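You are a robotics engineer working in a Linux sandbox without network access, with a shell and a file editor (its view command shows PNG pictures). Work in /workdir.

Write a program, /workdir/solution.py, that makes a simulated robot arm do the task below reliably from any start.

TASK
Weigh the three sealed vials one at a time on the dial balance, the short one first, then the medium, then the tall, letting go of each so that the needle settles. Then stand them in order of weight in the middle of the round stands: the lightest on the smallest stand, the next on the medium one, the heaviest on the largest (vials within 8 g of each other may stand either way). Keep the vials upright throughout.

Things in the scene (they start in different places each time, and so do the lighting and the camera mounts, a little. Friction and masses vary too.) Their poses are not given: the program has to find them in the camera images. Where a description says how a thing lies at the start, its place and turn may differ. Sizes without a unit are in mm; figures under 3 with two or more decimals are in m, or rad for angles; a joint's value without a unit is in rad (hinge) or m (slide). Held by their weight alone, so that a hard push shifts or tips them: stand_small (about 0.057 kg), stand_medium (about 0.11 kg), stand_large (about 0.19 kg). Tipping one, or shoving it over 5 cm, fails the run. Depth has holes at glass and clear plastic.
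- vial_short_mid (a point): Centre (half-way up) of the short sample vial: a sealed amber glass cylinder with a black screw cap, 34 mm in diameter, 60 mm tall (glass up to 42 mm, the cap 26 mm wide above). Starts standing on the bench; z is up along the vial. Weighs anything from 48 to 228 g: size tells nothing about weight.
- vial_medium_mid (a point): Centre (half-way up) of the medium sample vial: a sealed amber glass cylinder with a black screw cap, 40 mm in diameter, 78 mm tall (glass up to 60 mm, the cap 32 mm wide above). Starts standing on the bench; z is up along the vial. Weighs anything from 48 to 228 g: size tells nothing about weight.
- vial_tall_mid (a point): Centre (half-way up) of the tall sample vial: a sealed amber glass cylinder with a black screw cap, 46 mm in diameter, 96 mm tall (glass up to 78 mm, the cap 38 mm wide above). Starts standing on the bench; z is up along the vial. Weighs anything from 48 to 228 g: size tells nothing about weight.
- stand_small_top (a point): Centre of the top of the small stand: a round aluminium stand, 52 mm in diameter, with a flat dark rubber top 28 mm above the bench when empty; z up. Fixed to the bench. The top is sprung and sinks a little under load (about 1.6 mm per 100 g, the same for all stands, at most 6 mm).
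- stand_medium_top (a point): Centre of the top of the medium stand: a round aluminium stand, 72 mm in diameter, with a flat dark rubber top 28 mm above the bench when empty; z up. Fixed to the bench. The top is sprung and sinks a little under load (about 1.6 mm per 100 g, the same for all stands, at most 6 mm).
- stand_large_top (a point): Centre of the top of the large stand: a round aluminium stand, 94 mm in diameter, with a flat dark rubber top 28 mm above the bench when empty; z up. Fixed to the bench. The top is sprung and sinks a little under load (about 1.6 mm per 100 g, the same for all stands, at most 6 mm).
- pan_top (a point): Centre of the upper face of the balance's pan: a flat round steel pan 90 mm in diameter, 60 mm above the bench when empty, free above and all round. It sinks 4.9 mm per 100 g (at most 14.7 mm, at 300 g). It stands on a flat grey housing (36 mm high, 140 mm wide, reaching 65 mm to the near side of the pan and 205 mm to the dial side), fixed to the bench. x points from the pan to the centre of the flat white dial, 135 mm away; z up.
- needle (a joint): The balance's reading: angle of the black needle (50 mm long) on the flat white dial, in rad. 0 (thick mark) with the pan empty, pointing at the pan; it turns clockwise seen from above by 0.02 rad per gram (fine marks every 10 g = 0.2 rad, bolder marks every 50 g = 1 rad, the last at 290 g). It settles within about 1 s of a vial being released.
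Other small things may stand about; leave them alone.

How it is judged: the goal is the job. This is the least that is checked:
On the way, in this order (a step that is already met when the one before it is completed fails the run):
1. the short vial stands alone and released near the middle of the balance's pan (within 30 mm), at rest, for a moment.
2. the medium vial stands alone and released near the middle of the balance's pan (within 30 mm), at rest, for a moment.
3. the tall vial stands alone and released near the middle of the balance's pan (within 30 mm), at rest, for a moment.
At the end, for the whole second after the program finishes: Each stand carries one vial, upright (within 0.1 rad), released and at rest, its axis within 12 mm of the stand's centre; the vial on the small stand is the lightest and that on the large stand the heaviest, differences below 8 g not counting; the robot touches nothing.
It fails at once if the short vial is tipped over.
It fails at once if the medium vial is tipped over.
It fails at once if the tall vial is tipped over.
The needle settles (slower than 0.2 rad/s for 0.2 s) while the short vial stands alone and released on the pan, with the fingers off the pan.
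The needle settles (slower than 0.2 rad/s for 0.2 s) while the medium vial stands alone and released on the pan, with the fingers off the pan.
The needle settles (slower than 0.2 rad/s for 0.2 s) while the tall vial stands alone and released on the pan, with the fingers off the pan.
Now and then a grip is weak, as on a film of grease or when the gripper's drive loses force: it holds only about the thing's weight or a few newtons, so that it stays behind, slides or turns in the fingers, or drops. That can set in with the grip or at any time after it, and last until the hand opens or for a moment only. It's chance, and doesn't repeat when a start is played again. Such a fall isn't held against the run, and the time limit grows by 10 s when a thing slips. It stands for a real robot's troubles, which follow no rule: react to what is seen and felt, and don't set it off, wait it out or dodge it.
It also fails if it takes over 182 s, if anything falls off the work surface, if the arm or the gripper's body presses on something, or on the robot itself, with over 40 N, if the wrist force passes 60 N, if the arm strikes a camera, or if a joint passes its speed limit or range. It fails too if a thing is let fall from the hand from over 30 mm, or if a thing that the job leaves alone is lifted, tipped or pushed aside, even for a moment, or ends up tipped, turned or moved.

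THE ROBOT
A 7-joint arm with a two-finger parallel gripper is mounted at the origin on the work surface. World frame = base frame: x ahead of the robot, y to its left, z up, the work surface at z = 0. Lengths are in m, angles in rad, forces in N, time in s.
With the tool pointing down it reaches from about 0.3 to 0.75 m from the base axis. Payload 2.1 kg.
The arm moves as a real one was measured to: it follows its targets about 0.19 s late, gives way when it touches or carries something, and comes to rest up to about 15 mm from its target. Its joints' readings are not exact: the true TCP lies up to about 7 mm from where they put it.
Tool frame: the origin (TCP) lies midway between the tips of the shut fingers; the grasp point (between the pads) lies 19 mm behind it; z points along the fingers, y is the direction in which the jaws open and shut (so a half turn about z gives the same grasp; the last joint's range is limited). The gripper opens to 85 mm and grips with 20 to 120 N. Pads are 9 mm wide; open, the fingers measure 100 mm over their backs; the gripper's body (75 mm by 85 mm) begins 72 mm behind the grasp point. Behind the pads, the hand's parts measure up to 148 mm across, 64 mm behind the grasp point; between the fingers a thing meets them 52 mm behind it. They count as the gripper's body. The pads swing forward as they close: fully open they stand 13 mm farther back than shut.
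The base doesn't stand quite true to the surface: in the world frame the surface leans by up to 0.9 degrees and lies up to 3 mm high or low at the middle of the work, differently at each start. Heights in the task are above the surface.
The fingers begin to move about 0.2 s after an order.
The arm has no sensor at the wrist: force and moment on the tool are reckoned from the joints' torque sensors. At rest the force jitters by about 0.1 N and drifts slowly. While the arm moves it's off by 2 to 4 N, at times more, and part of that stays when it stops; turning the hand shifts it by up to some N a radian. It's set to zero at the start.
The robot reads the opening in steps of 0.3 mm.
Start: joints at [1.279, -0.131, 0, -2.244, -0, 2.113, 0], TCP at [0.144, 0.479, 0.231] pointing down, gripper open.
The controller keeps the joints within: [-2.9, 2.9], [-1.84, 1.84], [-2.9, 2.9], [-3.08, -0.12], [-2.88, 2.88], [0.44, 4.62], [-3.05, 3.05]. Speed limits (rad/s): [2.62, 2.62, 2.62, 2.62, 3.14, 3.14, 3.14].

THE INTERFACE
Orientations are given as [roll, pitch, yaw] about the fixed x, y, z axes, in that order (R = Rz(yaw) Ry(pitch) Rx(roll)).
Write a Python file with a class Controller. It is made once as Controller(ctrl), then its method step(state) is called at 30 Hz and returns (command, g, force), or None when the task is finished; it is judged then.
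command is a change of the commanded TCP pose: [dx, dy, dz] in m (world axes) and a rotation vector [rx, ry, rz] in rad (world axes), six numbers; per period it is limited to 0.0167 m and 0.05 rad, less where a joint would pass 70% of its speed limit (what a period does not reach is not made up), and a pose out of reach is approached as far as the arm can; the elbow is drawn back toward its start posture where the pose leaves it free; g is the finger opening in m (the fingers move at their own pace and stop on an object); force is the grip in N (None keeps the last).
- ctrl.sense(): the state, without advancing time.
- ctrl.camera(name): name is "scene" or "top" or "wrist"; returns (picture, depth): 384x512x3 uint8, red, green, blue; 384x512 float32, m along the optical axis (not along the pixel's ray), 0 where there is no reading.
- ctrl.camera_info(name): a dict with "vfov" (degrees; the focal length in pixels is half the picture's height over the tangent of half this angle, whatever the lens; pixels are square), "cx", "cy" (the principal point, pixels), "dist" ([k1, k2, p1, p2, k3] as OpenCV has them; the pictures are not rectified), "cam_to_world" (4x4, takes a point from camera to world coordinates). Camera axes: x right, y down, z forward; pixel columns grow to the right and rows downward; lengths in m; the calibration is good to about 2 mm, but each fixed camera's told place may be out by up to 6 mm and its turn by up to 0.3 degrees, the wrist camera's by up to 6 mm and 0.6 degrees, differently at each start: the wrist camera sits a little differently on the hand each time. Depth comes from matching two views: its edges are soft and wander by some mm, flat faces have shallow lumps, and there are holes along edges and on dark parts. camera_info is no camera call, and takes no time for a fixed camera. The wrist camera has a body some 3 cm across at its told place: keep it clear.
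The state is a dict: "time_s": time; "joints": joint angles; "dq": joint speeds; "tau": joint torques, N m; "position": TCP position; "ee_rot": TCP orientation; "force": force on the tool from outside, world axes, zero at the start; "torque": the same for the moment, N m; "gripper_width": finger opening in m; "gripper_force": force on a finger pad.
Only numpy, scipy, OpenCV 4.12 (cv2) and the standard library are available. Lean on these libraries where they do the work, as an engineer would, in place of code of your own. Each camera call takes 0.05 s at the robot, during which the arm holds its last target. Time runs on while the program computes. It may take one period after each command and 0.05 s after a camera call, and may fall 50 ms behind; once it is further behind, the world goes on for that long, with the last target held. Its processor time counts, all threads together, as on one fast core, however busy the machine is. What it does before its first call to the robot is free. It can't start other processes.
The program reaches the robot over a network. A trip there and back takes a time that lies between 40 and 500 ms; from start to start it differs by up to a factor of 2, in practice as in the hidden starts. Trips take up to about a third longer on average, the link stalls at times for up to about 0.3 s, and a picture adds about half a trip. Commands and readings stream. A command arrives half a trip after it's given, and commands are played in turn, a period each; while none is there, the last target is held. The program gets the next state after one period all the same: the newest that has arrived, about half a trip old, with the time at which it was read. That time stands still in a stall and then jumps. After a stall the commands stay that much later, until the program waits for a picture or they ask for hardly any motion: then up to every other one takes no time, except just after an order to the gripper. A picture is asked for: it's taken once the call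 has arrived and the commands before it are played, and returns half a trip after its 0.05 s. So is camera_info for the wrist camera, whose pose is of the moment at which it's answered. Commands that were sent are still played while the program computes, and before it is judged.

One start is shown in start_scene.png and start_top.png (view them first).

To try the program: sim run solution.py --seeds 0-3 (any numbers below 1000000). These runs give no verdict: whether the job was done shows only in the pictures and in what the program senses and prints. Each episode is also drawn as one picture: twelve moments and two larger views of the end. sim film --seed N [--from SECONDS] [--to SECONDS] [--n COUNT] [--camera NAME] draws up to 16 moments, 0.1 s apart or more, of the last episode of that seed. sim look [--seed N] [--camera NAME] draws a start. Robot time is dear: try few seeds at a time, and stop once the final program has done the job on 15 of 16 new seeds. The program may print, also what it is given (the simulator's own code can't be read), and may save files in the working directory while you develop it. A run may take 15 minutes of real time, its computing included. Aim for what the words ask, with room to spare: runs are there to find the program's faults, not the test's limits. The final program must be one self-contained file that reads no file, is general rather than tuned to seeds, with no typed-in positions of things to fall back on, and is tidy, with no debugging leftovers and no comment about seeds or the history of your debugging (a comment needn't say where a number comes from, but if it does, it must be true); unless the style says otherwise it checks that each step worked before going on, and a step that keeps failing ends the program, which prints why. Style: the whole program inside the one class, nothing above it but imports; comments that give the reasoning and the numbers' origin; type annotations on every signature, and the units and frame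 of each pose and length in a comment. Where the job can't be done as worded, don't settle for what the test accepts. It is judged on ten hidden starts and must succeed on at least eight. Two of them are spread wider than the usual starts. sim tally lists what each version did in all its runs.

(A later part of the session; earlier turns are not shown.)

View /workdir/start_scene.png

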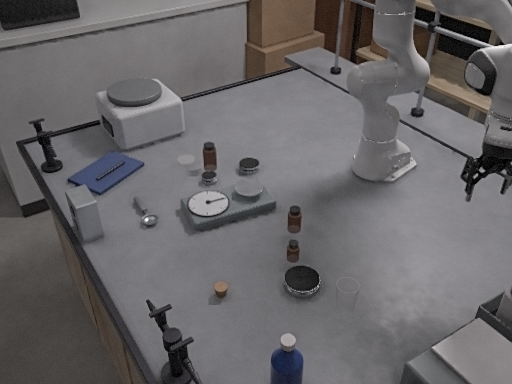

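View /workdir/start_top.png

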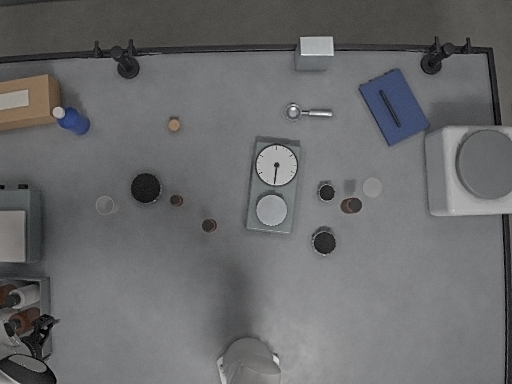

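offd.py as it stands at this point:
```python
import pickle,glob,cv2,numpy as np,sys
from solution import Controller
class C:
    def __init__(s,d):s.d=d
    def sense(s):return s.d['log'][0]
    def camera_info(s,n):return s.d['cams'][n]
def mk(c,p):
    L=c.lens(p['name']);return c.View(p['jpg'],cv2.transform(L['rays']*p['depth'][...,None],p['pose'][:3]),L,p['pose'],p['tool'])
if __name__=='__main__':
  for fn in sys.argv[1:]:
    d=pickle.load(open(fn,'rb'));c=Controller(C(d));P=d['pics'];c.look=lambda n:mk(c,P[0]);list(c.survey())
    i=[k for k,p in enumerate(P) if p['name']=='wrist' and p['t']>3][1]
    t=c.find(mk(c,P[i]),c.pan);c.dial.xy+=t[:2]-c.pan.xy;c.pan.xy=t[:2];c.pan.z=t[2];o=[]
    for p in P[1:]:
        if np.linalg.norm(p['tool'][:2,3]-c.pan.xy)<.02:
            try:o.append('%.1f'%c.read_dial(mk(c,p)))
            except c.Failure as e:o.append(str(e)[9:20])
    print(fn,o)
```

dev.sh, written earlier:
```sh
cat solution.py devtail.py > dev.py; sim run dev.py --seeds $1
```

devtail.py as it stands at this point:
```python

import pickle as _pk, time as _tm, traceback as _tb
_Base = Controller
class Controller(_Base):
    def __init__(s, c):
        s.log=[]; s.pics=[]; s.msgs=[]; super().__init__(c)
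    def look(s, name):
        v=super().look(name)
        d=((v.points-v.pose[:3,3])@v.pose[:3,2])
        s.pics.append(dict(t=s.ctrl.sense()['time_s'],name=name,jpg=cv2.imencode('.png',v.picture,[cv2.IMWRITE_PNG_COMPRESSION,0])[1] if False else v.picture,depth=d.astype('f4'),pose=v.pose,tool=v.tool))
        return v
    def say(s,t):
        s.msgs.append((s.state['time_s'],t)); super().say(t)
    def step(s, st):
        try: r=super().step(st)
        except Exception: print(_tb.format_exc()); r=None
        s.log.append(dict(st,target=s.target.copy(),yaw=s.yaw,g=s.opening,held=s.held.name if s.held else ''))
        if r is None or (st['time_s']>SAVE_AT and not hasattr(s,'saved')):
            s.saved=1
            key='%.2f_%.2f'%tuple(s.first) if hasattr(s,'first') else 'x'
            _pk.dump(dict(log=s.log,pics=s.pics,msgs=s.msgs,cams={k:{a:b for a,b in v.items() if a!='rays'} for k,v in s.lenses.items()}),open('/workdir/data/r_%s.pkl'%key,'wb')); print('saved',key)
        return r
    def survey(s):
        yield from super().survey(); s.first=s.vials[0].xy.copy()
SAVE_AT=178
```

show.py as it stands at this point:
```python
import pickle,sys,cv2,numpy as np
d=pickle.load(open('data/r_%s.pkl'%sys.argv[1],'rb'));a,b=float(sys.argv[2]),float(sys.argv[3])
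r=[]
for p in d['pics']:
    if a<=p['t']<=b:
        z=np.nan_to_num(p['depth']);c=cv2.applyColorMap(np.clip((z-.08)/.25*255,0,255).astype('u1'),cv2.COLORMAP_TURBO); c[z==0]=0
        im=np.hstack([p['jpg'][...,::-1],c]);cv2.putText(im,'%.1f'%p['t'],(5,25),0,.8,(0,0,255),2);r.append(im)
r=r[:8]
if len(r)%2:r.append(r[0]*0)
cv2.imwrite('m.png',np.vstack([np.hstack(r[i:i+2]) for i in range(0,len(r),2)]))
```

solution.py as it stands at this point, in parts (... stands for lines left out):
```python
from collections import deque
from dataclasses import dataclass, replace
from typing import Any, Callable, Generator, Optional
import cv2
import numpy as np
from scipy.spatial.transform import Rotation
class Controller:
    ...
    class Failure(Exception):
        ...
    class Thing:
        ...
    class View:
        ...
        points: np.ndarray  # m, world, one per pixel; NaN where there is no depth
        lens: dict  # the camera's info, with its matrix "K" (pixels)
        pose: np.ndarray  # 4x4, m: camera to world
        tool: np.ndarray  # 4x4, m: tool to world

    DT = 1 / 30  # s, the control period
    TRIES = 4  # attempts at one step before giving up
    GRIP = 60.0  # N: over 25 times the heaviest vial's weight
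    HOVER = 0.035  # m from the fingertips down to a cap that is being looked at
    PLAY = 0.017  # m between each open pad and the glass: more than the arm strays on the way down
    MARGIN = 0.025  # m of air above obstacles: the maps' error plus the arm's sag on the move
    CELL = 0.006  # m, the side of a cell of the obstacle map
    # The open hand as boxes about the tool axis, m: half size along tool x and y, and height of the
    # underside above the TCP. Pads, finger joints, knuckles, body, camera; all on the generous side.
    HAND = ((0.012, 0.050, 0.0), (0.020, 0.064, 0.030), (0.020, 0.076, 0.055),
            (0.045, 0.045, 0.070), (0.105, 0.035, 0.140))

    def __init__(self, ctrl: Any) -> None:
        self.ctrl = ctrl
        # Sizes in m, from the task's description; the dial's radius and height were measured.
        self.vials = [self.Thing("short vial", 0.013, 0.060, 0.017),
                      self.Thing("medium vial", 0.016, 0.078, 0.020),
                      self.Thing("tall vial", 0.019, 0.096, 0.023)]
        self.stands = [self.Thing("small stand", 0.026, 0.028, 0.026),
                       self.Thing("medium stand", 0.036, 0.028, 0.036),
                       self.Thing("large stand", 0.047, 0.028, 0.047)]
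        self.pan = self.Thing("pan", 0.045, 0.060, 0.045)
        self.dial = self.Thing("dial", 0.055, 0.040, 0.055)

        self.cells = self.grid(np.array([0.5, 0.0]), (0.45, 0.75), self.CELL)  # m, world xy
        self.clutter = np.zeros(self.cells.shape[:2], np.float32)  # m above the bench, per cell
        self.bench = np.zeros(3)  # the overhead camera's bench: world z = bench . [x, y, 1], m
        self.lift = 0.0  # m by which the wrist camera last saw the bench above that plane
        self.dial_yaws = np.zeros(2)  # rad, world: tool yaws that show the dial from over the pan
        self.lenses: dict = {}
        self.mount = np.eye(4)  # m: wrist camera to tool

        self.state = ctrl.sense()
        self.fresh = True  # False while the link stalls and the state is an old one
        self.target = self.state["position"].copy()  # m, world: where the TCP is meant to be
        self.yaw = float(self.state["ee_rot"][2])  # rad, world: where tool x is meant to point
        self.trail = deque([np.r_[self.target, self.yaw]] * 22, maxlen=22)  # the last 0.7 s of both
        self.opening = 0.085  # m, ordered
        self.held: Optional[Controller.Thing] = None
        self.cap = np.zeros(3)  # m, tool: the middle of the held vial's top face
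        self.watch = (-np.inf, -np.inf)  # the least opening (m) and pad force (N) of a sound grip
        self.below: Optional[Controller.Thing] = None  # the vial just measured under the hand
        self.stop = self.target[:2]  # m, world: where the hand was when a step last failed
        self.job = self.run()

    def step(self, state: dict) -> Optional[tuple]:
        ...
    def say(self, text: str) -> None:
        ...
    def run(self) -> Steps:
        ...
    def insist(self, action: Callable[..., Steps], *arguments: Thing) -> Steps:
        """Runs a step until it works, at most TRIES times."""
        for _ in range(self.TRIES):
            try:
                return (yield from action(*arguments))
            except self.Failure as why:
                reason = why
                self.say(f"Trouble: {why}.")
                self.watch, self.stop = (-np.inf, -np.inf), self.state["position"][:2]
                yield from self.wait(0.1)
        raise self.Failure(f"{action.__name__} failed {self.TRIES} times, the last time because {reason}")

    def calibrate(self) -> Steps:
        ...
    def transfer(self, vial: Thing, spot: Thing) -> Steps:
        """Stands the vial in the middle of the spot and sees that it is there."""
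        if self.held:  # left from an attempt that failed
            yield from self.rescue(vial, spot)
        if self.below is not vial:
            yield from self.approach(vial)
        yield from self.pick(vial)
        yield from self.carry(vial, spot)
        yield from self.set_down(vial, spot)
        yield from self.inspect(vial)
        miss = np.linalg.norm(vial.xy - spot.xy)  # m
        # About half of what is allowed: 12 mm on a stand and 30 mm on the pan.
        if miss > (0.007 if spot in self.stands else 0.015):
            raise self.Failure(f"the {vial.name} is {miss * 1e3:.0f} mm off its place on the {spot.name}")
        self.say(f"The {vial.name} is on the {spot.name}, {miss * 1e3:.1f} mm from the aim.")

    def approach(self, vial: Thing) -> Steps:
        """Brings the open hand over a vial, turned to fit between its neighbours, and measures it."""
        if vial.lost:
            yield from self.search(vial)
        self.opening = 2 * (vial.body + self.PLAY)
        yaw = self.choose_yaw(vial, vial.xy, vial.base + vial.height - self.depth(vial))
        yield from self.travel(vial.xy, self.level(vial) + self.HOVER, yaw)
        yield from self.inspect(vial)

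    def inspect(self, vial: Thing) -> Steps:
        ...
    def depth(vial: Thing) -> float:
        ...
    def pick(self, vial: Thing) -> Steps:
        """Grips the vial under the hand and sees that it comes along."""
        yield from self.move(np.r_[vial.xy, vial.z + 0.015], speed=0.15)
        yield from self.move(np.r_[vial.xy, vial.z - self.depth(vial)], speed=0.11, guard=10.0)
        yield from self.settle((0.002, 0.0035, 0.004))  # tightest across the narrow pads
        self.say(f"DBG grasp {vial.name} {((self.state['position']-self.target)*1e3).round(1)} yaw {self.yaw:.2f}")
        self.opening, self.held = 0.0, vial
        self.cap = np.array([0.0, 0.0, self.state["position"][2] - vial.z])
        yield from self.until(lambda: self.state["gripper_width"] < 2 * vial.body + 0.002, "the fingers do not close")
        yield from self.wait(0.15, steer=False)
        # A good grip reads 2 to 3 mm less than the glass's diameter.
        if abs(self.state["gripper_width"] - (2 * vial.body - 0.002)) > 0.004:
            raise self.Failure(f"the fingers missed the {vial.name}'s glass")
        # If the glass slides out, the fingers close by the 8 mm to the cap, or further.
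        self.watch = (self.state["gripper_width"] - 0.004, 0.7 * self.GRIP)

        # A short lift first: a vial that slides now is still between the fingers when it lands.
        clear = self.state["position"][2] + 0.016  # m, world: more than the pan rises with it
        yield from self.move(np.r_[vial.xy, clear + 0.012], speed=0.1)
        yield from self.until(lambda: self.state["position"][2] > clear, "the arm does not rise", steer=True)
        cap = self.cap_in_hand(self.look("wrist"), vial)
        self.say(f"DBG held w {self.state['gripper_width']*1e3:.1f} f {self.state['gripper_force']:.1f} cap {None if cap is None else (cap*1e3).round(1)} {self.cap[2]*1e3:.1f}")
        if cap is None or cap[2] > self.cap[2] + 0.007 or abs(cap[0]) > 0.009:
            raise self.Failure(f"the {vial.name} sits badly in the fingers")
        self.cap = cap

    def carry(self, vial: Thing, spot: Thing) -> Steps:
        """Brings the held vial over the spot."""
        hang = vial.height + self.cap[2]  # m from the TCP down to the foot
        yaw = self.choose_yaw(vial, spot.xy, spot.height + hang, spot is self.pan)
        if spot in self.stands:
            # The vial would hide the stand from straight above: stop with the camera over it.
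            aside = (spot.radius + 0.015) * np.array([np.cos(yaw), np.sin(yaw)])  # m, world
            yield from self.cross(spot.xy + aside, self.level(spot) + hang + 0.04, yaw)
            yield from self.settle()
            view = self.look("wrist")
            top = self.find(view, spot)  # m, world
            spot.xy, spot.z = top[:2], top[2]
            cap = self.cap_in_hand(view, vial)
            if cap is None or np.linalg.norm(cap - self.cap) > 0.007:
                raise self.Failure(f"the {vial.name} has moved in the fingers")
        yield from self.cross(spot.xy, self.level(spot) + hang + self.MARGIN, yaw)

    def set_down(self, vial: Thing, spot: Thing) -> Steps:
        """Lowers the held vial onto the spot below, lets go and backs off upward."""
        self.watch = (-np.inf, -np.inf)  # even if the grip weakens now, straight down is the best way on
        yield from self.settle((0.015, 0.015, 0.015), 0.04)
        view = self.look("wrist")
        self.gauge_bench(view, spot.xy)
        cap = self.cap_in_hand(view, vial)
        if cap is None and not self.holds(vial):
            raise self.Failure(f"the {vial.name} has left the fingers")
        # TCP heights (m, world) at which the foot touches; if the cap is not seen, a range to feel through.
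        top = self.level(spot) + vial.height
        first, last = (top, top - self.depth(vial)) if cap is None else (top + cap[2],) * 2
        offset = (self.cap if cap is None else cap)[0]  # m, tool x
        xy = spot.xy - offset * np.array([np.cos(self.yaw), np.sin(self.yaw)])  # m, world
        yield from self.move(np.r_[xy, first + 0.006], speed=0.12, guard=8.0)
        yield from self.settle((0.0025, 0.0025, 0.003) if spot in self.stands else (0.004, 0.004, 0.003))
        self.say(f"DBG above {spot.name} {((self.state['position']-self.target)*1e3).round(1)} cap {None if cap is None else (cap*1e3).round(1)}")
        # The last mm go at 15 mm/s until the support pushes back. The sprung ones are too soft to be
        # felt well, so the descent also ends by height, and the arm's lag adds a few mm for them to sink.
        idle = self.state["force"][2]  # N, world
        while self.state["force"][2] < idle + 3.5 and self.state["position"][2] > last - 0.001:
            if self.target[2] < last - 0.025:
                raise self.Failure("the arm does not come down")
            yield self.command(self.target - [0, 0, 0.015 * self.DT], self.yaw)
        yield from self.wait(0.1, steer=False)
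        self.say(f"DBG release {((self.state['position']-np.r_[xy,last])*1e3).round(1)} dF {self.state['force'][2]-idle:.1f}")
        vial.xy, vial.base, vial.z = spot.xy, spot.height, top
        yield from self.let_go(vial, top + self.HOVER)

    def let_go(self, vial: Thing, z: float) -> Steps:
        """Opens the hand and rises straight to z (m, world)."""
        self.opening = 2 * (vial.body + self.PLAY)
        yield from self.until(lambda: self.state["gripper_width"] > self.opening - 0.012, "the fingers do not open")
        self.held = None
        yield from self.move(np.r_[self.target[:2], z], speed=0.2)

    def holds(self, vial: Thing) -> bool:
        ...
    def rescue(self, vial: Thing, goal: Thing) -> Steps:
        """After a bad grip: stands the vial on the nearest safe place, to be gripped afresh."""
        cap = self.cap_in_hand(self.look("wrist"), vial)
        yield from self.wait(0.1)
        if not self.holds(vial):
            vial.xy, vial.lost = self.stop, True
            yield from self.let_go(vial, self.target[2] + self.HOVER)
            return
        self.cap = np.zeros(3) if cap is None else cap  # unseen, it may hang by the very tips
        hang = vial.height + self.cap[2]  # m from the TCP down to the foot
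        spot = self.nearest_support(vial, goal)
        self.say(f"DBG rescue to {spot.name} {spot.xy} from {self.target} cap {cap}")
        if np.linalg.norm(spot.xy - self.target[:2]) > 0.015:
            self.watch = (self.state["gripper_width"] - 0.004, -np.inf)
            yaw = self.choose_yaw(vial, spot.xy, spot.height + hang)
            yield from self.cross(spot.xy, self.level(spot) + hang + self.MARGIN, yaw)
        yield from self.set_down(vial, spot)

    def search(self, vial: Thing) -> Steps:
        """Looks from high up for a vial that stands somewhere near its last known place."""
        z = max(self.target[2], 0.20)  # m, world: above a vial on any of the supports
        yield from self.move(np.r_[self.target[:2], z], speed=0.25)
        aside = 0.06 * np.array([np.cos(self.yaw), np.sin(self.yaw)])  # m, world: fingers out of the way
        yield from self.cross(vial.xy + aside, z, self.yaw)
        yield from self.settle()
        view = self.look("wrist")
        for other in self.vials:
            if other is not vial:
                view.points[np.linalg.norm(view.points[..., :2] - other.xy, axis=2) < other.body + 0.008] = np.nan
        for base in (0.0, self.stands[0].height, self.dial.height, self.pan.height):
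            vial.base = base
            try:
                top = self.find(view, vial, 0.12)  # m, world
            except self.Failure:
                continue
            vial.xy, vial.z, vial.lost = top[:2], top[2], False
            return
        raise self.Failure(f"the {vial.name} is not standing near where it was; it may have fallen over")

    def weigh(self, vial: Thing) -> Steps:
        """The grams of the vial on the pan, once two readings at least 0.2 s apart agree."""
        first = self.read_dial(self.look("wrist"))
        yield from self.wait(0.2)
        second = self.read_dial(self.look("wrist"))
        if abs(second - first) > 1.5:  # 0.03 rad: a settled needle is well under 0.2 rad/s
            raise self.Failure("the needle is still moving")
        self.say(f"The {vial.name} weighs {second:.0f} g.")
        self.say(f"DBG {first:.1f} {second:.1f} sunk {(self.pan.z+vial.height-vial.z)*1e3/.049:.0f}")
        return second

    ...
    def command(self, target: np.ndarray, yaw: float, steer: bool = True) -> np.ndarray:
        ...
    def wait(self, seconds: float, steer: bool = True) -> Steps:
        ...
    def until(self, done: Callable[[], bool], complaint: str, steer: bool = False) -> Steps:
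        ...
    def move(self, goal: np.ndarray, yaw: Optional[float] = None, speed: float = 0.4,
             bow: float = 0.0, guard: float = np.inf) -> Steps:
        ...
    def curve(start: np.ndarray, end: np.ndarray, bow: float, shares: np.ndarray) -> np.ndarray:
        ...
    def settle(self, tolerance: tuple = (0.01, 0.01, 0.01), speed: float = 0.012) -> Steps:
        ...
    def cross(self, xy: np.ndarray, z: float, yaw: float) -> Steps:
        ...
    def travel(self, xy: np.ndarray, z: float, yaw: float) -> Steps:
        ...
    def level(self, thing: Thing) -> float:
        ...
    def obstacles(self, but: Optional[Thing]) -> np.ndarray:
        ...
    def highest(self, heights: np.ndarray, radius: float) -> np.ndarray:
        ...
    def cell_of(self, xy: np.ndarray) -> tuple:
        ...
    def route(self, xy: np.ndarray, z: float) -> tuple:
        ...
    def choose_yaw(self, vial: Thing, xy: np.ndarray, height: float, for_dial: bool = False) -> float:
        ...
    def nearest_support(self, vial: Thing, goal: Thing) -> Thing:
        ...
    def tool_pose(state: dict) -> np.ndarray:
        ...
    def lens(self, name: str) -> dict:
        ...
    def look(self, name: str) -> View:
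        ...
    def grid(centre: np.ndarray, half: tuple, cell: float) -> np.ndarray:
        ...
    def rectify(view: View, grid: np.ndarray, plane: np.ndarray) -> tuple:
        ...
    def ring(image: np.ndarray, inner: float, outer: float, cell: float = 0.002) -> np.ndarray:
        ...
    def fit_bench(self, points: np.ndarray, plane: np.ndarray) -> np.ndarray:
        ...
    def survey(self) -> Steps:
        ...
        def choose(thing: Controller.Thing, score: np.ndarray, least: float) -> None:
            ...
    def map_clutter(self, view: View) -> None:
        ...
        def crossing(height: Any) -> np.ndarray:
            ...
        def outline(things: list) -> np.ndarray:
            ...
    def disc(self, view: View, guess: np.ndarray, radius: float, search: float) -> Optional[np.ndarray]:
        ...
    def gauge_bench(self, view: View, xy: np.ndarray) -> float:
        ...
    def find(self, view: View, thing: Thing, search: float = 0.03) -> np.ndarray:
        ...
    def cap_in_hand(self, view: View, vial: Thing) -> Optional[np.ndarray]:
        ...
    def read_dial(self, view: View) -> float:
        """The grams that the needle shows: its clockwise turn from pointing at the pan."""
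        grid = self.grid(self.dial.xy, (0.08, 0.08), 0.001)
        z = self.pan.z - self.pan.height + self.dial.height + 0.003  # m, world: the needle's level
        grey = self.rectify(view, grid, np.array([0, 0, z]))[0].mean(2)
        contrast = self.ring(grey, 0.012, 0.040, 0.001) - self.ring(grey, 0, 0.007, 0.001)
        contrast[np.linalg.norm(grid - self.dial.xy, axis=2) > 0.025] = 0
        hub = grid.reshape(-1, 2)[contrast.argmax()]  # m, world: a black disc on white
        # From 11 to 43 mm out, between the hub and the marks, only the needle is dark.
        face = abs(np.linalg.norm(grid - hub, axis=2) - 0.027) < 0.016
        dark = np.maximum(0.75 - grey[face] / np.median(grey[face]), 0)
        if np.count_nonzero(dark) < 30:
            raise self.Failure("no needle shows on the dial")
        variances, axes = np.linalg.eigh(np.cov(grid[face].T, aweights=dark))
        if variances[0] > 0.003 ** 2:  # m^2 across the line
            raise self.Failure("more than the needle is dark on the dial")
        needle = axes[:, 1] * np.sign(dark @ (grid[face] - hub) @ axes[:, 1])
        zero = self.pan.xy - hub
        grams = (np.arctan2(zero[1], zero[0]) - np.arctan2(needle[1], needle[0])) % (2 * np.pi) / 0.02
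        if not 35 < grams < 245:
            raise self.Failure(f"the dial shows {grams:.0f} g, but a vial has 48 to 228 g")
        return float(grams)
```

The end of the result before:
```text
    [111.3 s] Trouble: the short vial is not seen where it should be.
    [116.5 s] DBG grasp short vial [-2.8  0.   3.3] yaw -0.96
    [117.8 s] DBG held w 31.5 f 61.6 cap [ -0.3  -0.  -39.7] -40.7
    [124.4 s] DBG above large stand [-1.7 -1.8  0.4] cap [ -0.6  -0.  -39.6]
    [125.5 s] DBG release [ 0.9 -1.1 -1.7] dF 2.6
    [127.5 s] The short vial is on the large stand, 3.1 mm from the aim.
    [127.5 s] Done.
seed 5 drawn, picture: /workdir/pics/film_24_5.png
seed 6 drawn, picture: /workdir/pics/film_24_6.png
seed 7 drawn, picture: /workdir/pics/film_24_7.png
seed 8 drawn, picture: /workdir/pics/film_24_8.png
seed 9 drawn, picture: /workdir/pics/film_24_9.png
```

```bash
cd /workdir; cat > c.py <<'E'
from offd import *
np.set_printoptions(precision=1,suppress=True,linewidth=200)
ims=[]
for fn in sys.argv[1:]:
    try:d=pickle.load(open(fn,'rb'))
    except Exception: continue
    c=Controller(C(d));P=d['pics'];R=[]
    for t,m in d['msgs']:
        if 'held' not in m: continue
        p=min([p for p in P if p['t']>t],key=lambda p:p['t']);v=mk(c,p)
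        l=[l for l in d['log'] if l['time_s']<=t][-1];vial=[x for x in c.vials if x.name==l['held']][0]
        L=cv2.transform(v.points,np.linalg.inv(v.tool)[:3])*1e3;b=l['gripper_width']*500
        cap=c.cap_in_hand(v,vial)*1e3;r=[cap[0]]
        for sg in(1,-1):
            m=(sg*L[...,1]>b+1.5)&(sg*L[...,1]<b+6)&(L[...,2]>-35)&(L[...,2]<-10)&(abs(L[...,0])<14)
            r.append(np.median(L[m][:,0]) if m.sum() else np.nan)
        R.append(r)
        if len(ims)<12 and len(R) in(1,5):
            # pad outlines + cap circle
            im=cv2.resize(p['jpg'][190:330,220:360,::-1],None,fx=4,fy=4,interpolation=cv2.INTER_CUBIC);M=np.linalg.inv(p['pose'])@p['tool']
            def pr(X):
                X=np.array(X,float)/1e3@M[:3,:3].T+M[:3,3];u=cv2.projectPoints(X,np.zeros(3),np.zeros(3),v.lens['K'],v.lens['dist'])[0].reshape(-1,2);return ((u-[219.5,189.5])*4).astype('i4')
            for sg in(1,-1):cv2.polylines(im,[pr([[-4.5,sg*b,-38],[-4.5,sg*b,-2],[4.5,sg*b,-2],[4.5,sg*b,-38]])],True,(0,255,0),1)
            a=np.linspace(0,6.3,40);cv2.polylines(im,[pr(np.c_[cap[0]+vial.radius*1e3*np.cos(a),vial.radius*1e3*np.sin(a),cap[2]+0*a])],True,(0,255,255),1);ims.append(im)
    print(fn,np.nanmean(R,0),np.nanstd(R,0))
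cv2.imwrite('m.png',np.vstack([np.hstack(ims[i:i+3]) for i in (0,3,6)]))
E
python3 c.py data/r_*
```

View /workdir/m.png

```text
data/r_0.42_0.05.pkl [-3.2 -7.2 -5.7] [0.9 0.7 0.4]
data/r_0.43_-0.07.pkl [-0.3 -6.8 -6.8] [0. 0. 0.]
data/r_0.43_-0.21.pkl [ 1.4 -5.3 -4.7] [1.7 0.5 0.5]
data/r_0.48_-0.38.pkl [-2.7 -6.1 -5.9] [0.8 0.5 0.1]
data/r_0.49_0.10.pkl [-2.7 -8.  -5.6] [1.2 0.3 0.2]
data/r_0.50_0.22.pkl [-2.  -7.8 -4.7] [1.2 0.3 0.4]
data/r_0.52_-0.27.pkl [-2.3 -5.5 -6.5] [0.5 0.6 0. ]
data/r_0.52_0.33.pkl [-2.3 -7.7 -6.5] [0.4 0.3 0.3]
data/r_0.67_0.21.pkl [-1.3 -5.8 -6.5] [1.5 0.4 0.5]
```

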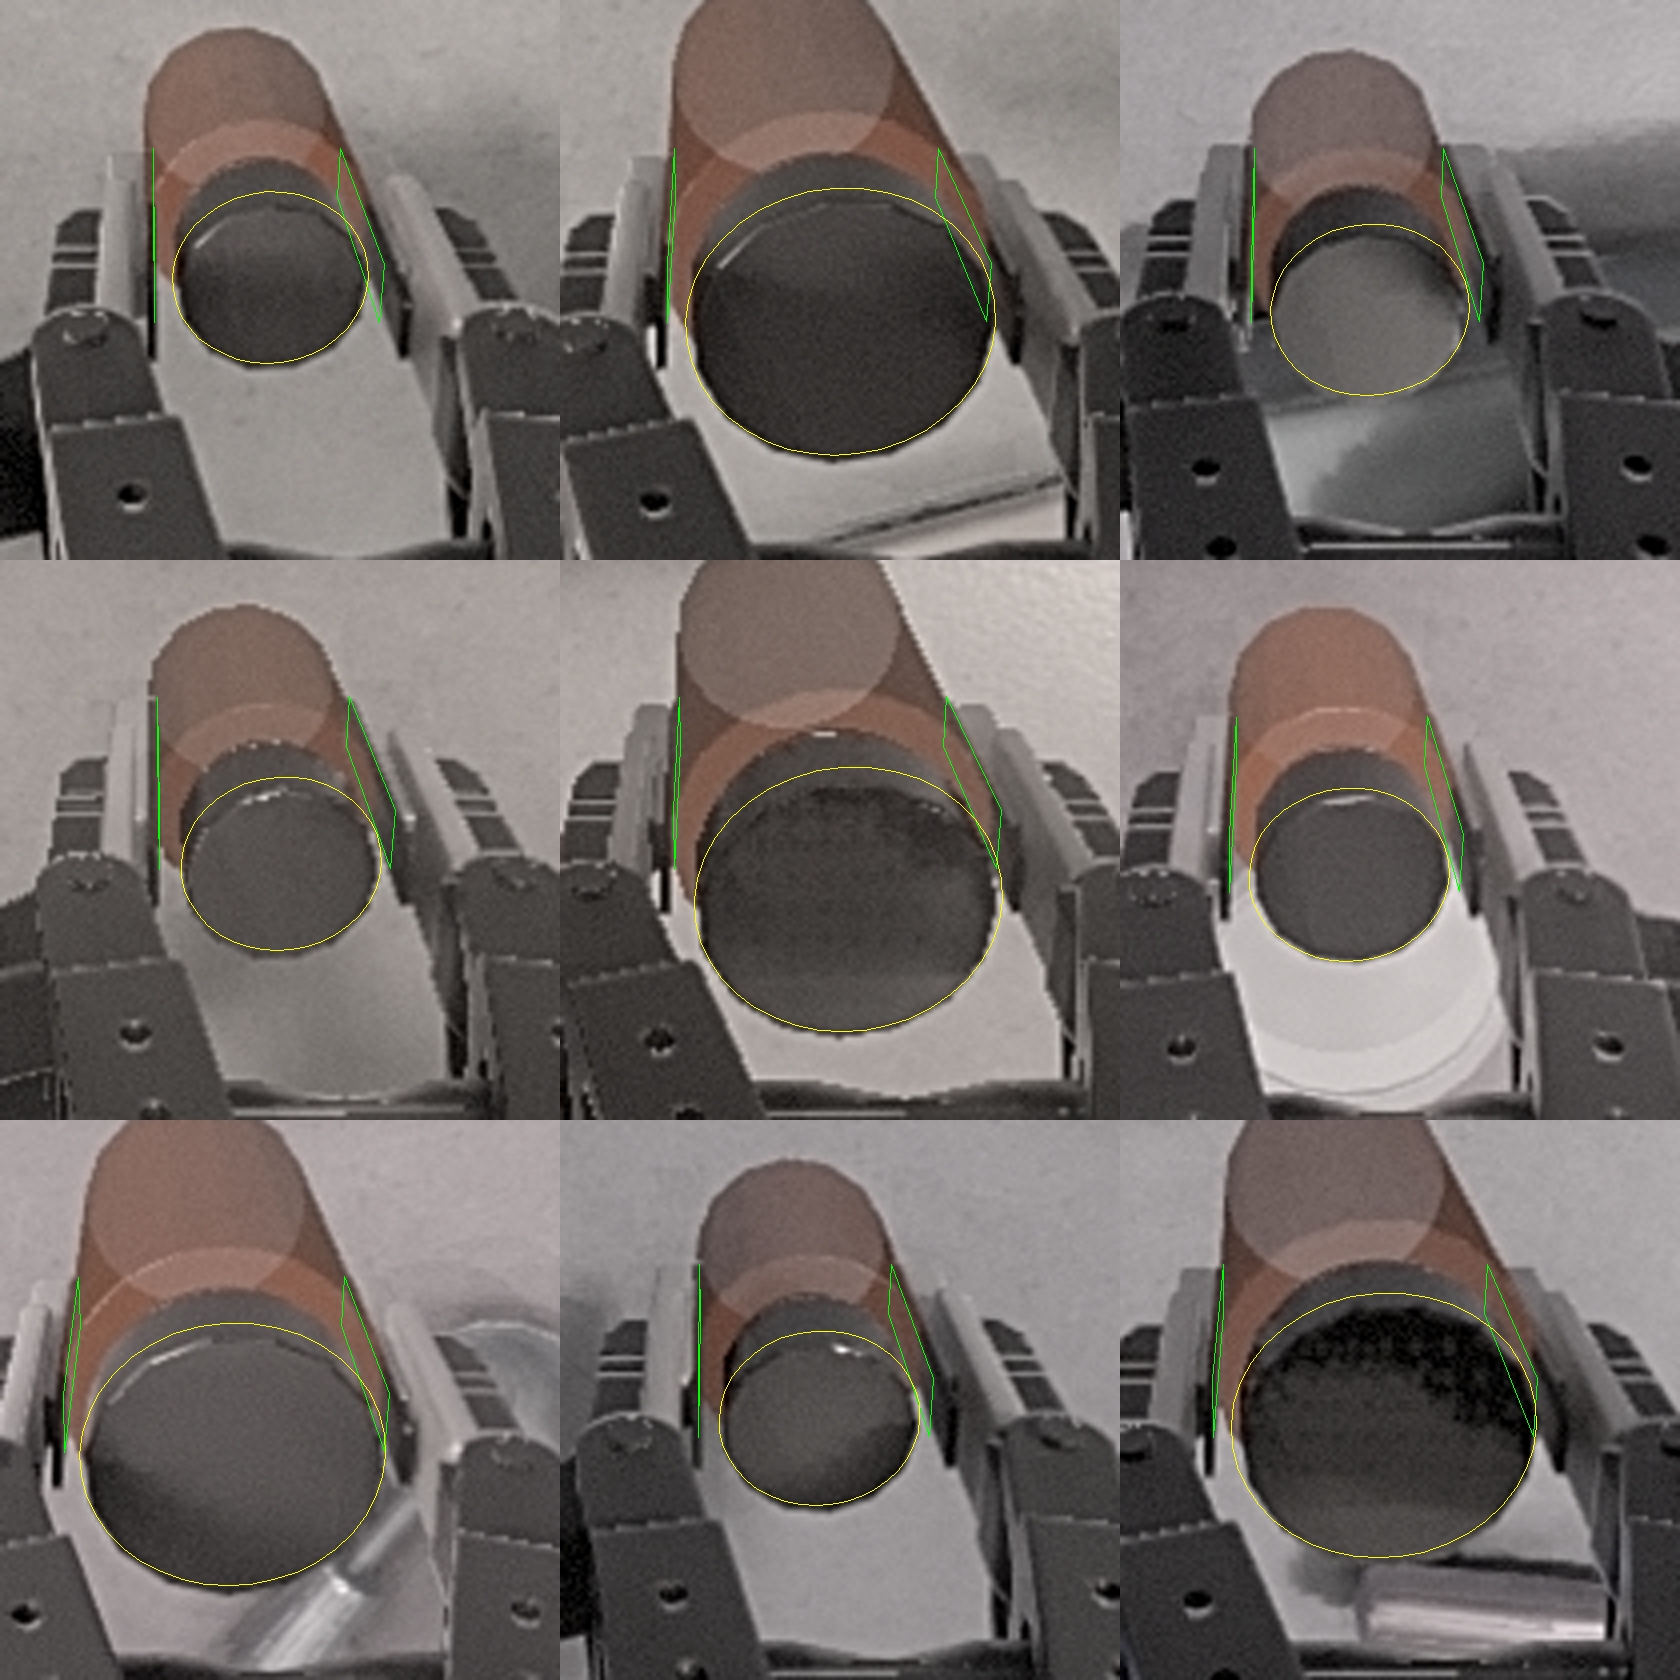

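```bash
cd /workdir; python3 - <<'E'
s=open('solution.py').read()
def between(a,b,new):
    global s
    i=s.index(a);j=s.index(b,i);s=s[:i]+new+s[j:]
def rep(a,b):
    global s
    assert s.count(a)==1,a
    s=s.replace(a,b)
rep("GRIP = 60.0  # N: over 25 times the heaviest vial's weight","GRIP = 40.0  # N: 18 times the heaviest vial's weight; no more, as narrow pads can squeeze it out")
rep('''    # The open hand as''','''    UNWATCHED = (-np.inf, -np.inf)  # the value of self.watch while no grip is being watched
    # The open hand as''')
s=s.replace("self.watch = (-np.inf, -np.inf)","self.watch = self.UNWATCHED").replace("self.stop = (-np.inf, -np.inf)","self.stop = self.UNWATCHED")
between("        yield from self.pick(vial)","    def approach",'''        if not self.stands_on(vial, spot):
            yield from self.pick(vial)
            yield from self.carry(vial, spot)
            yield from self.set_down(vial, spot, aim=True)
            yield from self.inspect(vial)
        miss = np.linalg.norm(vial.xy - spot.xy) * 1e3  # mm
        if not self.stands_on(vial, spot):
            raise self.Failure(f"the {vial.name} is {miss:.0f} mm off its place on the {spot.name}")
        self.say(f"The {vial.name} is on the {spot.name}, {miss:.1f} mm from the aim.")

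    def stands_on(self, vial: Thing, spot: Thing) -> bool:
        """Whether the vial is on the spot, within about half the 12 or 30 mm that are allowed."""
        miss = np.linalg.norm(vial.xy - spot.xy)  # m
        if spot in self.stands:
            return vial.base == spot.height and spot.z is not None and miss < 0.007
        return vial.base == spot.height and miss < 0.015

''')
between("    def set_down(","        # The last mm go",'''    def set_down(self, vial: Thing, spot: Thing, aim: bool) -> Steps:
        """Lowers the held vial onto the spot below, lets go and backs off upward.

        A doubtful grip goes without aim, straight down: if the vial has slid and stands already,
        steering sideways would bring it to the pads' edges, which squeeze it out.
        """
        yield from self.settle((0.015, 0.015, 0.015), 0.04)
        view = self.look("wrist")
        self.gauge_bench(view, spot.xy)
        cap = self.cap_in_hand(view, vial)
        if cap is None and not self.holds(vial):
            raise self.Failure(f"the {vial.name} has left the fingers")
        if aim:
            self.check_cap(cap, vial)
        top = self.level(spot) + vial.height  # m, world: the cap, once the vial stands
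        # The TCP's height (m, world) when the foot touches; with the cap unseen, a range to feel through.
        first, last = (top, top - self.depth(vial)) if cap is None else (top + cap[2],) * 2
        self.say(f"DBG gap {(view.tool[2,3]-first)*1e3:.1f} cap {None if cap is None else (cap*1e3).round(1)}")
        if aim:
            xy = spot.xy - cap[0] * np.array([np.cos(self.yaw), np.sin(self.yaw)])  # m, world
            yield from self.move(np.r_[xy, first + 0.006], speed=0.12, guard=8.0)
            yield from self.settle((0.0025, 0.0025, 0.003) if spot in self.stands else (0.004, 0.004, 0.003))
        elif view.tool[2, 3] > first + 0.008:
            yield from self.move(np.r_[self.target[:2], first + 0.005], speed=0.12, guard=8.0)
            yield from self.settle((0.015, 0.015, 0.004), 0.04)
        self.watch = self.UNWATCHED  # from here a slide only hastens the landing
        if aim or view.tool[2, 3] > last + 0.004:
            yield from self.touch_down(last)
        self.say(f"DBG release {((self.state['position']-np.r_[self.target[:2],last])*1e3).round(1)}")
        vial.xy, vial.base, vial.z = spot.xy, spot.height, top
        yield from self.let_go(vial, top + self.HOVER)

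    def touch_down(self, z: float) -> Steps:
        """Creeps down at 15 mm/s until the support pushes back or the TCP is below z (m, world).

        The sprung supports are too soft to be felt well; the arm's lag adds a few mm for them to sink.
        """
        idle = self.state["force"][2]  # N, world
        while self.state["force"][2] < idle + 3.5 and self.state["position"][2] > z - 0.001:
            if self.target[2] < z - 0.025:
                raise self.Failure("the arm does not come down")
            yield self.command(self.target - [0, 0, 0.015 * self.DT], self.yaw)
        yield from self.wait(0.1, steer=False)

    def check_cap(self, cap: Optional[np.ndarray], vial: Thing) -> None:
        """Fails unless the held vial's cap (m, tool) is still where it was gripped."""
        if cap is None or np.linalg.norm(cap - self.cap) > 0.008:
            raise self.Failure(f"the {vial.name} has slid or turned in the fingers")

#CUT''')
between("#CUT","    def let_go","")
between('''            cap = self.cap_in_hand(view, vial)
            if cap is None or np.linalg''',"        yield from self.cross(spot.xy, self.level(spot) + hang + self.MARGIN, yaw)",'''            self.check_cap(self.cap_in_hand(view, vial), vial)
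''')
between("        if cap is None or cap[2] > self.cap[2]","        self.cap = cap\n","        self.check_cap(cap, vial)\n")
between('''        cap = self.cap_in_hand(self.look("wrist"), vial)
        yield from self.wait(0.1)''',"    def search",'''        if not self.holds(vial):
            vial.xy, vial.lost = self.stop, True
            yield from self.let_go(vial, self.target[2] + self.HOVER)
            return
        spot = self.nearest_support(vial, goal)
        self.say(f"DBG rescue to {spot.name} {spot.xy} from {self.target}")
        if np.linalg.norm(spot.xy - self.target[:2]) > 0.008:
            cap = self.cap_in_hand(self.look("wrist"), vial)
            self.cap = np.zeros(3) if cap is None else cap  # unseen, it may hang by the very tips
            self.watch = (2 * vial.radius - 0.006, -np.inf)
            hang = vial.height + self.cap[2]  # m from the TCP down to the foot
            yaw = self.choose_yaw(vial, spot.xy, spot.height + hang)
            yield from self.cross(spot.xy, self.level(spot) + hang + self.MARGIN, yaw)
        yield from self.set_down(vial, spot, aim=False)

''')
rep('''        first = self.read_dial(''','''        yaw = self.choose_yaw(vial, vial.xy, vial.base + vial.height - self.depth(vial), for_dial=True)
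        if abs(yaw - self.yaw) > 0.05:  # only after a rescue
            yield from self.travel(vial.xy, vial.z + self.HOVER, yaw)
            yield from self.inspect(vial)
        first = self.read_dial(''')
between("        # From 11 to 43 mm","        zero = self.pan.xy",'''        offsets = grid - hub
        # From 14 to 38 mm out, between the hub's shadow and the marks, the darkest ray is the needle.
        row, column = np.unravel_index(contrast.argmax(), contrast.shape)
        rays = cv2.warpPolar(grey, (38, 360), (float(column), float(row)), 38, cv2.WARP_FILL_OUTLIERS)
        shades = rays[:, 14:].mean(1)
        if shades.min() >= 0.8 * np.median(shades):
            raise self.Failure("no needle shows on the dial")
        angle = np.radians(shades.argmin())
        ray = np.array([np.sin(angle), np.cos(angle)])  # world xy: the rows go with x
        # Its direction is taken from its own dark cells, so that an error in the hub does not count.
        strip = (abs(offsets @ ray - 0.026) < 0.016) & (abs(offsets @ [ray[1], -ray[0]]) < 0.006)
        dark = np.maximum((np.median(shades) + shades.min()) / 2 - grey[strip], 0)
        needle = np.linalg.eigh(np.cov(offsets[strip].T, aweights=dark))[1][:, 1]
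        needle *= np.sign(needle @ ray)
''')
rep("# A good grip reads 2 to 3 mm less","# A good grip reads about 2 mm less")
open('solution.py','w').write(s)
t=open('devtail.py').read()
t=t.replace("depth=d.astype('f4')","depth=np.nan_to_num(d*2e4).clip(0,65535).astype('u2')").replace("_pk.dump(dict(log=s.log,pics=s.pics,","_pk.dump(dict(log=s.log,pics=[dict(p,jpg=cv2.imencode('.jpg',p['jpg'],[1,97])[1]) for p in s.pics],")
open('devtail.py','w').write(t)
t=open('offd.py').read()
t=t.replace("    L=c.lens(","    if p['depth'].dtype==np.uint16: p=dict(p,jpg=cv2.imdecode(p['jpg'],1),depth=np.where(p['depth']>0,p['depth']/2e4,np.nan).astype('f4'))\n    L=c.lens(")
open('offd.py','w').write(t)
t=open('show.py').read().replace("z=np.nan_to_num(p['depth']);","z=p['depth']/2e4;p['jpg']=cv2.imdecode(p['jpg'],1);");open('show.py','w').write(t)
E
rm data/r_0.46_-0.22.pkl data/r_0.47_0.30.pkl; python3 offd.py data/r_*; sh dev.sh 7,8,10,11,12,13 > o.txt 2>&1; grep -vE "DBG (grasp|held|gap|release|[0-9])" o.txt
```

```text
data/r_0.42_0.05.pkl ['shows 0 g, ', 'shows 314 g', 'shows 314 g', '96.6', '96.3', '96.5', 'shows 26 g,', 'shows 1 g, ', '207.7', '207.9', '208.2', '56.8', 'shows 314 g', '111.4', '111.8', '111.6', 'shows 25 g,']
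data/r_0.43_-0.07.pkl ['shows 1 g, ', 'shows 314 g', 'shows 0 g, ', '48.8', '48.7', '48.2', '48.6', '48.1']
data/r_0.43_-0.21.pkl ['shows 313 g', 'shows 314 g', 'shows 0 g, ', '70.0', '70.8', '70.0', '70.3', '70.0', 'shows 23 g,', 'shows 314 g', '86.8', '87.0', '86.4', 'shows 27 g,', 'shows 0 g, ', '114.1', '113.8', '114.1', '113.8', '113.7', '38.0']
data/r_0.48_-0.38.pkl ['shows 1 g, ', 'shows 314 g', 'shows 1 g, ', '142.9', '142.8', '142.7', '44.4', 'shows 1 g, ', '130.0', '130.0', '130.4', '41.7', 'shows 0 g, ', '58.8', '58.8', '58.8', 'shows 20 g,']
data/r_0.49_0.10.pkl ['shows 314 g', 'shows 314 g', 'shows 1 g, ', '85.6', '85.9', '85.9', 'shows 27 g,', 'shows 1 g, ', '195.5', '195.5', '195.8', '63.9', 'shows 1 g, ', '163.9', '164.1', '164.9', '165.3', '165.4', '50.3']
data/r_0.50_0.22.pkl ['shows 2 g, ', '169.2', 'shows 0 g, ', '207.4', '207.9', '208.0', '175.8', 'shows 253 g', 'shows 0 g, ', '215.4', '215.6', '215.7', 'shows 2 g, ', 'shows 0 g, ', '111.4', '111.5', '111.7', 'shows 11 g,']
data/r_0.52_-0.27.pkl ['shows 0 g, ', 'shows 313 g', 'shows 1 g, ', '57.8', '56.9', '56.9', '57.6', '57.5', 'shows 16 g,', 'shows 0 g, ', '218.9', '218.9', '219.1', '219.2', '219.4']
data/r_0.52_0.33.pkl ['shows 314 g', 'shows 314 g', 'shows 1 g, ', '85.2', '85.1', '85.7', 'shows 25 g,', 'shows 313 g', '170.9', '170.7', '170.7', '52.4', 'shows 314 g', '184.9', '184.6', '185.0', '57.5']
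data/r_0.67_0.21.pkl ['shows 3 g, ', '171.2', 'shows 2 g, ', '203.0', '202.9', '203.7', '68.8', 'shows 2 g, ', '126.7', '126.6', '126.7', '39.9', 'shows 1 g, ', '207.4', '208.0', '207.9', '69.4']
seed 7: ran (124.25 s, 0.83 s of it while the program computed)
  peaks (forces smoothed over 0.04 s; joint_speed as a share of its limit): {'wrist_N': 6.24, 'joint_speed': 0.61}
  printed:
    [  7.1 s] DBG mount [-0.00872294  1.61020478] lift 0.007916546535980527 shift [ 1.19015477 -6.16613962]
    [ 20.4 s] The short vial is on the pan, 3.9 mm from the aim.
    [ 20.9 s] The short vial weighs 48 g.
    [ 31.3 s] The short vial is on the bench, 1.8 mm from the aim.
    [ 45.0 s] The medium vial is on the pan, 3.4 mm from the aim.
    [ 45.7 s] The medium vial weighs 197 g.
    [ 49.7 s] DBG room [30, 30, 30, 14, 30]
    [ 57.2 s] The medium vial is on the bench, 2.6 mm from the aim.
    [ 71.5 s] The tall vial is on the pan, 2.2 mm from the aim.
    [ 72.1 s] The tall vial weighs 74 g.
    [ 82.5 s] The tall vial is on the medium stand, 2.7 mm from the aim.
    [ 82.5 s] DBG room [30, 30, 30, 13, 30]
    [100.3 s] The medium vial is on the large stand, 0.9 mm from the aim.
    [108.1 s] Trouble: the grip on the short vial has lost force.
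    [108.2 s] DBG rescue to small stand [ 0.41519015 -0.30216614] from [ 0.43651703 -0.26270539  0.08088949]
    [122.5 s] The short vial is on the small stand, 1.5 mm from the aim.
    [122.5 s] Done.
    saved 0.44_-0.07
seed 8: ran (123.38 s, 0.69 s of it while the program computed)
  peaks (forces smoothed over 0.04 s; joint_speed as a share of its limit): {'wrist_N': 7.04, 'joint_speed': 0.56}
  printed:
    [  7.0 s] DBG mount [0.49446216 1.61605003] lift -0.0020357214434950054 shift [-0.30264038  0.58866991]
    [ 19.4 s] The short vial is on the pan, 2.6 mm from the aim.
    [ 19.4 s] DBG room [4, 30, 30, 30, 30]
    [ 20.0 s] The short vial weighs 57 g.
    [ 30.3 s] The short vial is on the bench, 4.6 mm from the aim.
    [ 30.3 s] DBG room [16, 30, 30, 13, 30]
    [ 35.9 s] Trouble: the grip on the medium vial has lost force.
    [ 36.0 s] DBG rescue to place it came from [0.40035235 0.13630161] from [0.40035235 0.13630161 0.02883675]
    [ 37.4 s] DBG room [18, 30, 30, 10, 30]
    [ 48.2 s] The medium vial is on the pan, 4.0 mm from the aim.
    [ 48.9 s] The medium vial weighs 219 g.
    [ 51.6 s] Trouble: the grip on the medium vial has lost force.
    [ 51.8 s] DBG rescue to place it came from [0.50446174 0.01569415] from [0.50446174 0.01569415 0.0775514 ]
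    [ 57.0 s] DBG room [22, 30, 30, 10, 30]
    [ 64.4 s] The medium vial is on the bench, 2.7 mm from the aim.
    [ 77.0 s] The tall vial is on the pan, 4.3 mm from the aim.
    [ 77.6 s] The tall vial weighs 176 g.
    [ 89.1 s] The tall vial is on the medium stand, 3.0 mm from the aim.
    [105.5 s] The medium vial is on the large stand, 2.1 mm from the aim.
    [121.7 s] The short vial is on the small stand, 2.0 mm from the aim.
    [121.7 s] Done.
    saved 0.52_-0.27
seed 10: ran (117.96 s, 0.78 s of it while the program computed)
  peaks (forces smoothed over 0.04 s; joint_speed as a share of its limit): {'wrist_N': 5.75, 'joint_speed': 0.57}
  printed:
    [  7.3 s] DBG mount [2.82868079 4.7621227 ] lift -0.004749394101164504 shift [ 1.36144785 -7.9500343 ]
    [ 20.1 s] The short vial is on the pan, 3.6 mm from the aim.
    [ 20.6 s] The short vial weighs 198 g.
    [ 30.5 s] The short vial is on the bench, 2.0 mm from the aim.
    [ 42.7 s] The medium vial is on the pan, 4.0 mm from the aim.
    [ 43.2 s] The medium vial weighs 187 g.
    [ 53.4 s] The medium vial is on the bench, 2.0 mm from the aim.
    [ 67.6 s] The tall vial is on the pan, 3.7 mm from the aim.
    [ 68.1 s] The tall vial weighs 108 g.
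    [ 70.6 s] Trouble: the grip on the tall vial has lost force.
    [ 70.7 s] DBG rescue to place it came from [ 0.61271805 -0.02341041] from [ 0.61271805 -0.02341041  0.09880202]
    [ 82.8 s] The tall vial is on the small stand, 3.0 mm from the aim.
    [ 87.8 s] Trouble: the grip on the medium vial has lost force.
    [ 88.0 s] DBG rescue to place it came from [ 0.54570296 -0.22637686] from [ 0.54570296 -0.22637686  0.02289573]
    [100.7 s] The medium vial is on the medium stand, 3.4 mm from the aim.
    [116.3 s] The short vial is on the large stand, 4.3 mm from the aim.
    [116.3 s] Done.
    saved 0.46_-0.22
seed 11: ran (110.14 s, 0.69 s of it while the program computed)
  peaks (forces smoothed over 0.04 s; joint_speed as a share of its limit): {'wrist_N': 6.11, 'joint_speed': 0.5}
  printed:
    [  7.1 s] DBG mount [ 4.20217901 -2.3589821 ] lift -0.0031866185272602576 shift [11.72507297 -2.64991558]
    [ 12.4 s] DBG room [8, 30, 30, 30, 30]
    [ 19.3 s] The short vial is on the pan, 3.1 mm from the aim.
    [ 19.3 s] DBG room [8, 30, 30, 30, 30]
    [ 19.9 s] The short vial weighs 82 g.
    [ 30.0 s] The short vial is on the bench, 2.9 mm from the aim.
    [ 42.7 s] The medium vial is on the pan, 3.0 mm from the aim.
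    [ 43.5 s] The medium vial weighs 209 g.
    [ 54.0 s] The medium vial is on the bench, 2.2 mm from the aim.
    [ 68.5 s] The tall vial is on the pan, 3.8 mm from the aim.
    [ 69.1 s] The tall vial weighs 85 g.
    [ 80.4 s] The tall vial is on the medium stand, 2.4 mm from the aim.
    [ 93.2 s] The medium vial is on the large stand, 2.6 mm from the aim.
    [108.4 s] The short vial is on the small stand, 2.6 mm from the aim.
    [108.4 s] Done.
    saved 0.54_-0.17
seed 12: ran (115.65 s, 0.69 s of it while the program computed)
  peaks (forces smoothed over 0.04 s; joint_speed as a share of its limit): {'wrist_N': 7.65, 'joint_speed': 0.49}
  printed:
    [  6.8 s] DBG mount [-2.90751892  1.14727601] lift 0.008192520745175829 shift [-3.10867032 -6.45015265]
    [ 18.9 s] The short vial is on the pan, 2.0 mm from the aim.
    [ 19.5 s] The short vial weighs 217 g.
    [ 29.9 s] The short vial is on the bench, 3.1 mm from the aim.
    [ 40.0 s] Trouble: the grip on the medium vial has lost force.
    [ 40.1 s] DBG rescue to pan [0.47489133 0.06754985] from [0.47473102 0.06718278 0.09577614]
    [ 43.7 s] The medium vial is on the pan, 3.2 mm from the aim.
    [ 44.3 s] The medium vial weighs 71 g.
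    [ 54.8 s] The medium vial is on the bench, 3.8 mm from the aim.
    [ 67.3 s] The tall vial is on the pan, 4.0 mm from the aim.
    [ 68.0 s] The tall vial weighs 155 g.
    [ 78.9 s] The tall vial is on the medium stand, 2.5 mm from the aim.
    [ 97.1 s] The medium vial is on the small stand, 2.8 mm from the aim.
    [113.8 s] The short vial is on the large stand, 2.8 mm from the aim.
    [113.8 s] Done.
    saved 0.51_-0.20
seed 13: ran (117.69 s, 0.81 s of it while the program computed)
  peaks (forces smoothed over 0.04 s; joint_speed as a share of its limit): {'wrist_N': 6.59, 'joint_speed': 0.44}
  printed:
    [  7.4 s] DBG mount [-1.24924121 -3.4492972 ] lift -0.0045823074555889085 shift [-4.21824323 -9.29033424]
    [ 21.2 s] The short vial is on the pan, 0.5 mm from the aim.
    [ 22.0 s] The short vial weighs 105 g.
    [ 26.4 s] DBG room [30, 30, 30, 14, 30]
    [ 34.5 s] The short vial is on the bench, 2.0 mm from the aim.
    [ 47.5 s] The medium vial is on the pan, 3.5 mm from the aim.
    [ 48.1 s] The medium vial weighs 60 g.
    [ 58.3 s] The medium vial is on the bench, 3.0 mm from the aim.
    [ 70.0 s] The tall vial is on the pan, 3.4 mm from the aim.
    [ 70.6 s] The tall vial weighs 219 g.
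    [ 82.0 s] The tall vial is on the large stand, 2.5 mm from the aim.
    [ 97.5 s] The medium vial is on the small stand, 0.7 mm from the aim.
    [116.0 s] The short vial is on the medium stand, 3.1 mm from the aim.
    [116.0 s] Done.
    saved 0.53_0.42
seed 7 drawn, picture: /workdir/pics/film_30_7.png
seed 8 drawn, picture: /workdir/pics/film_30_8.png
seed 10 drawn, picture: /workdir/pics/film_30_10.png
seed 11 drawn, picture: /workdir/pics/film_30_11.png
seed 12 drawn, picture: /workdir/pics/film_30_12.png
seed 13 drawn, picture: /workdir/pics/film_30_13.png
6 run
```

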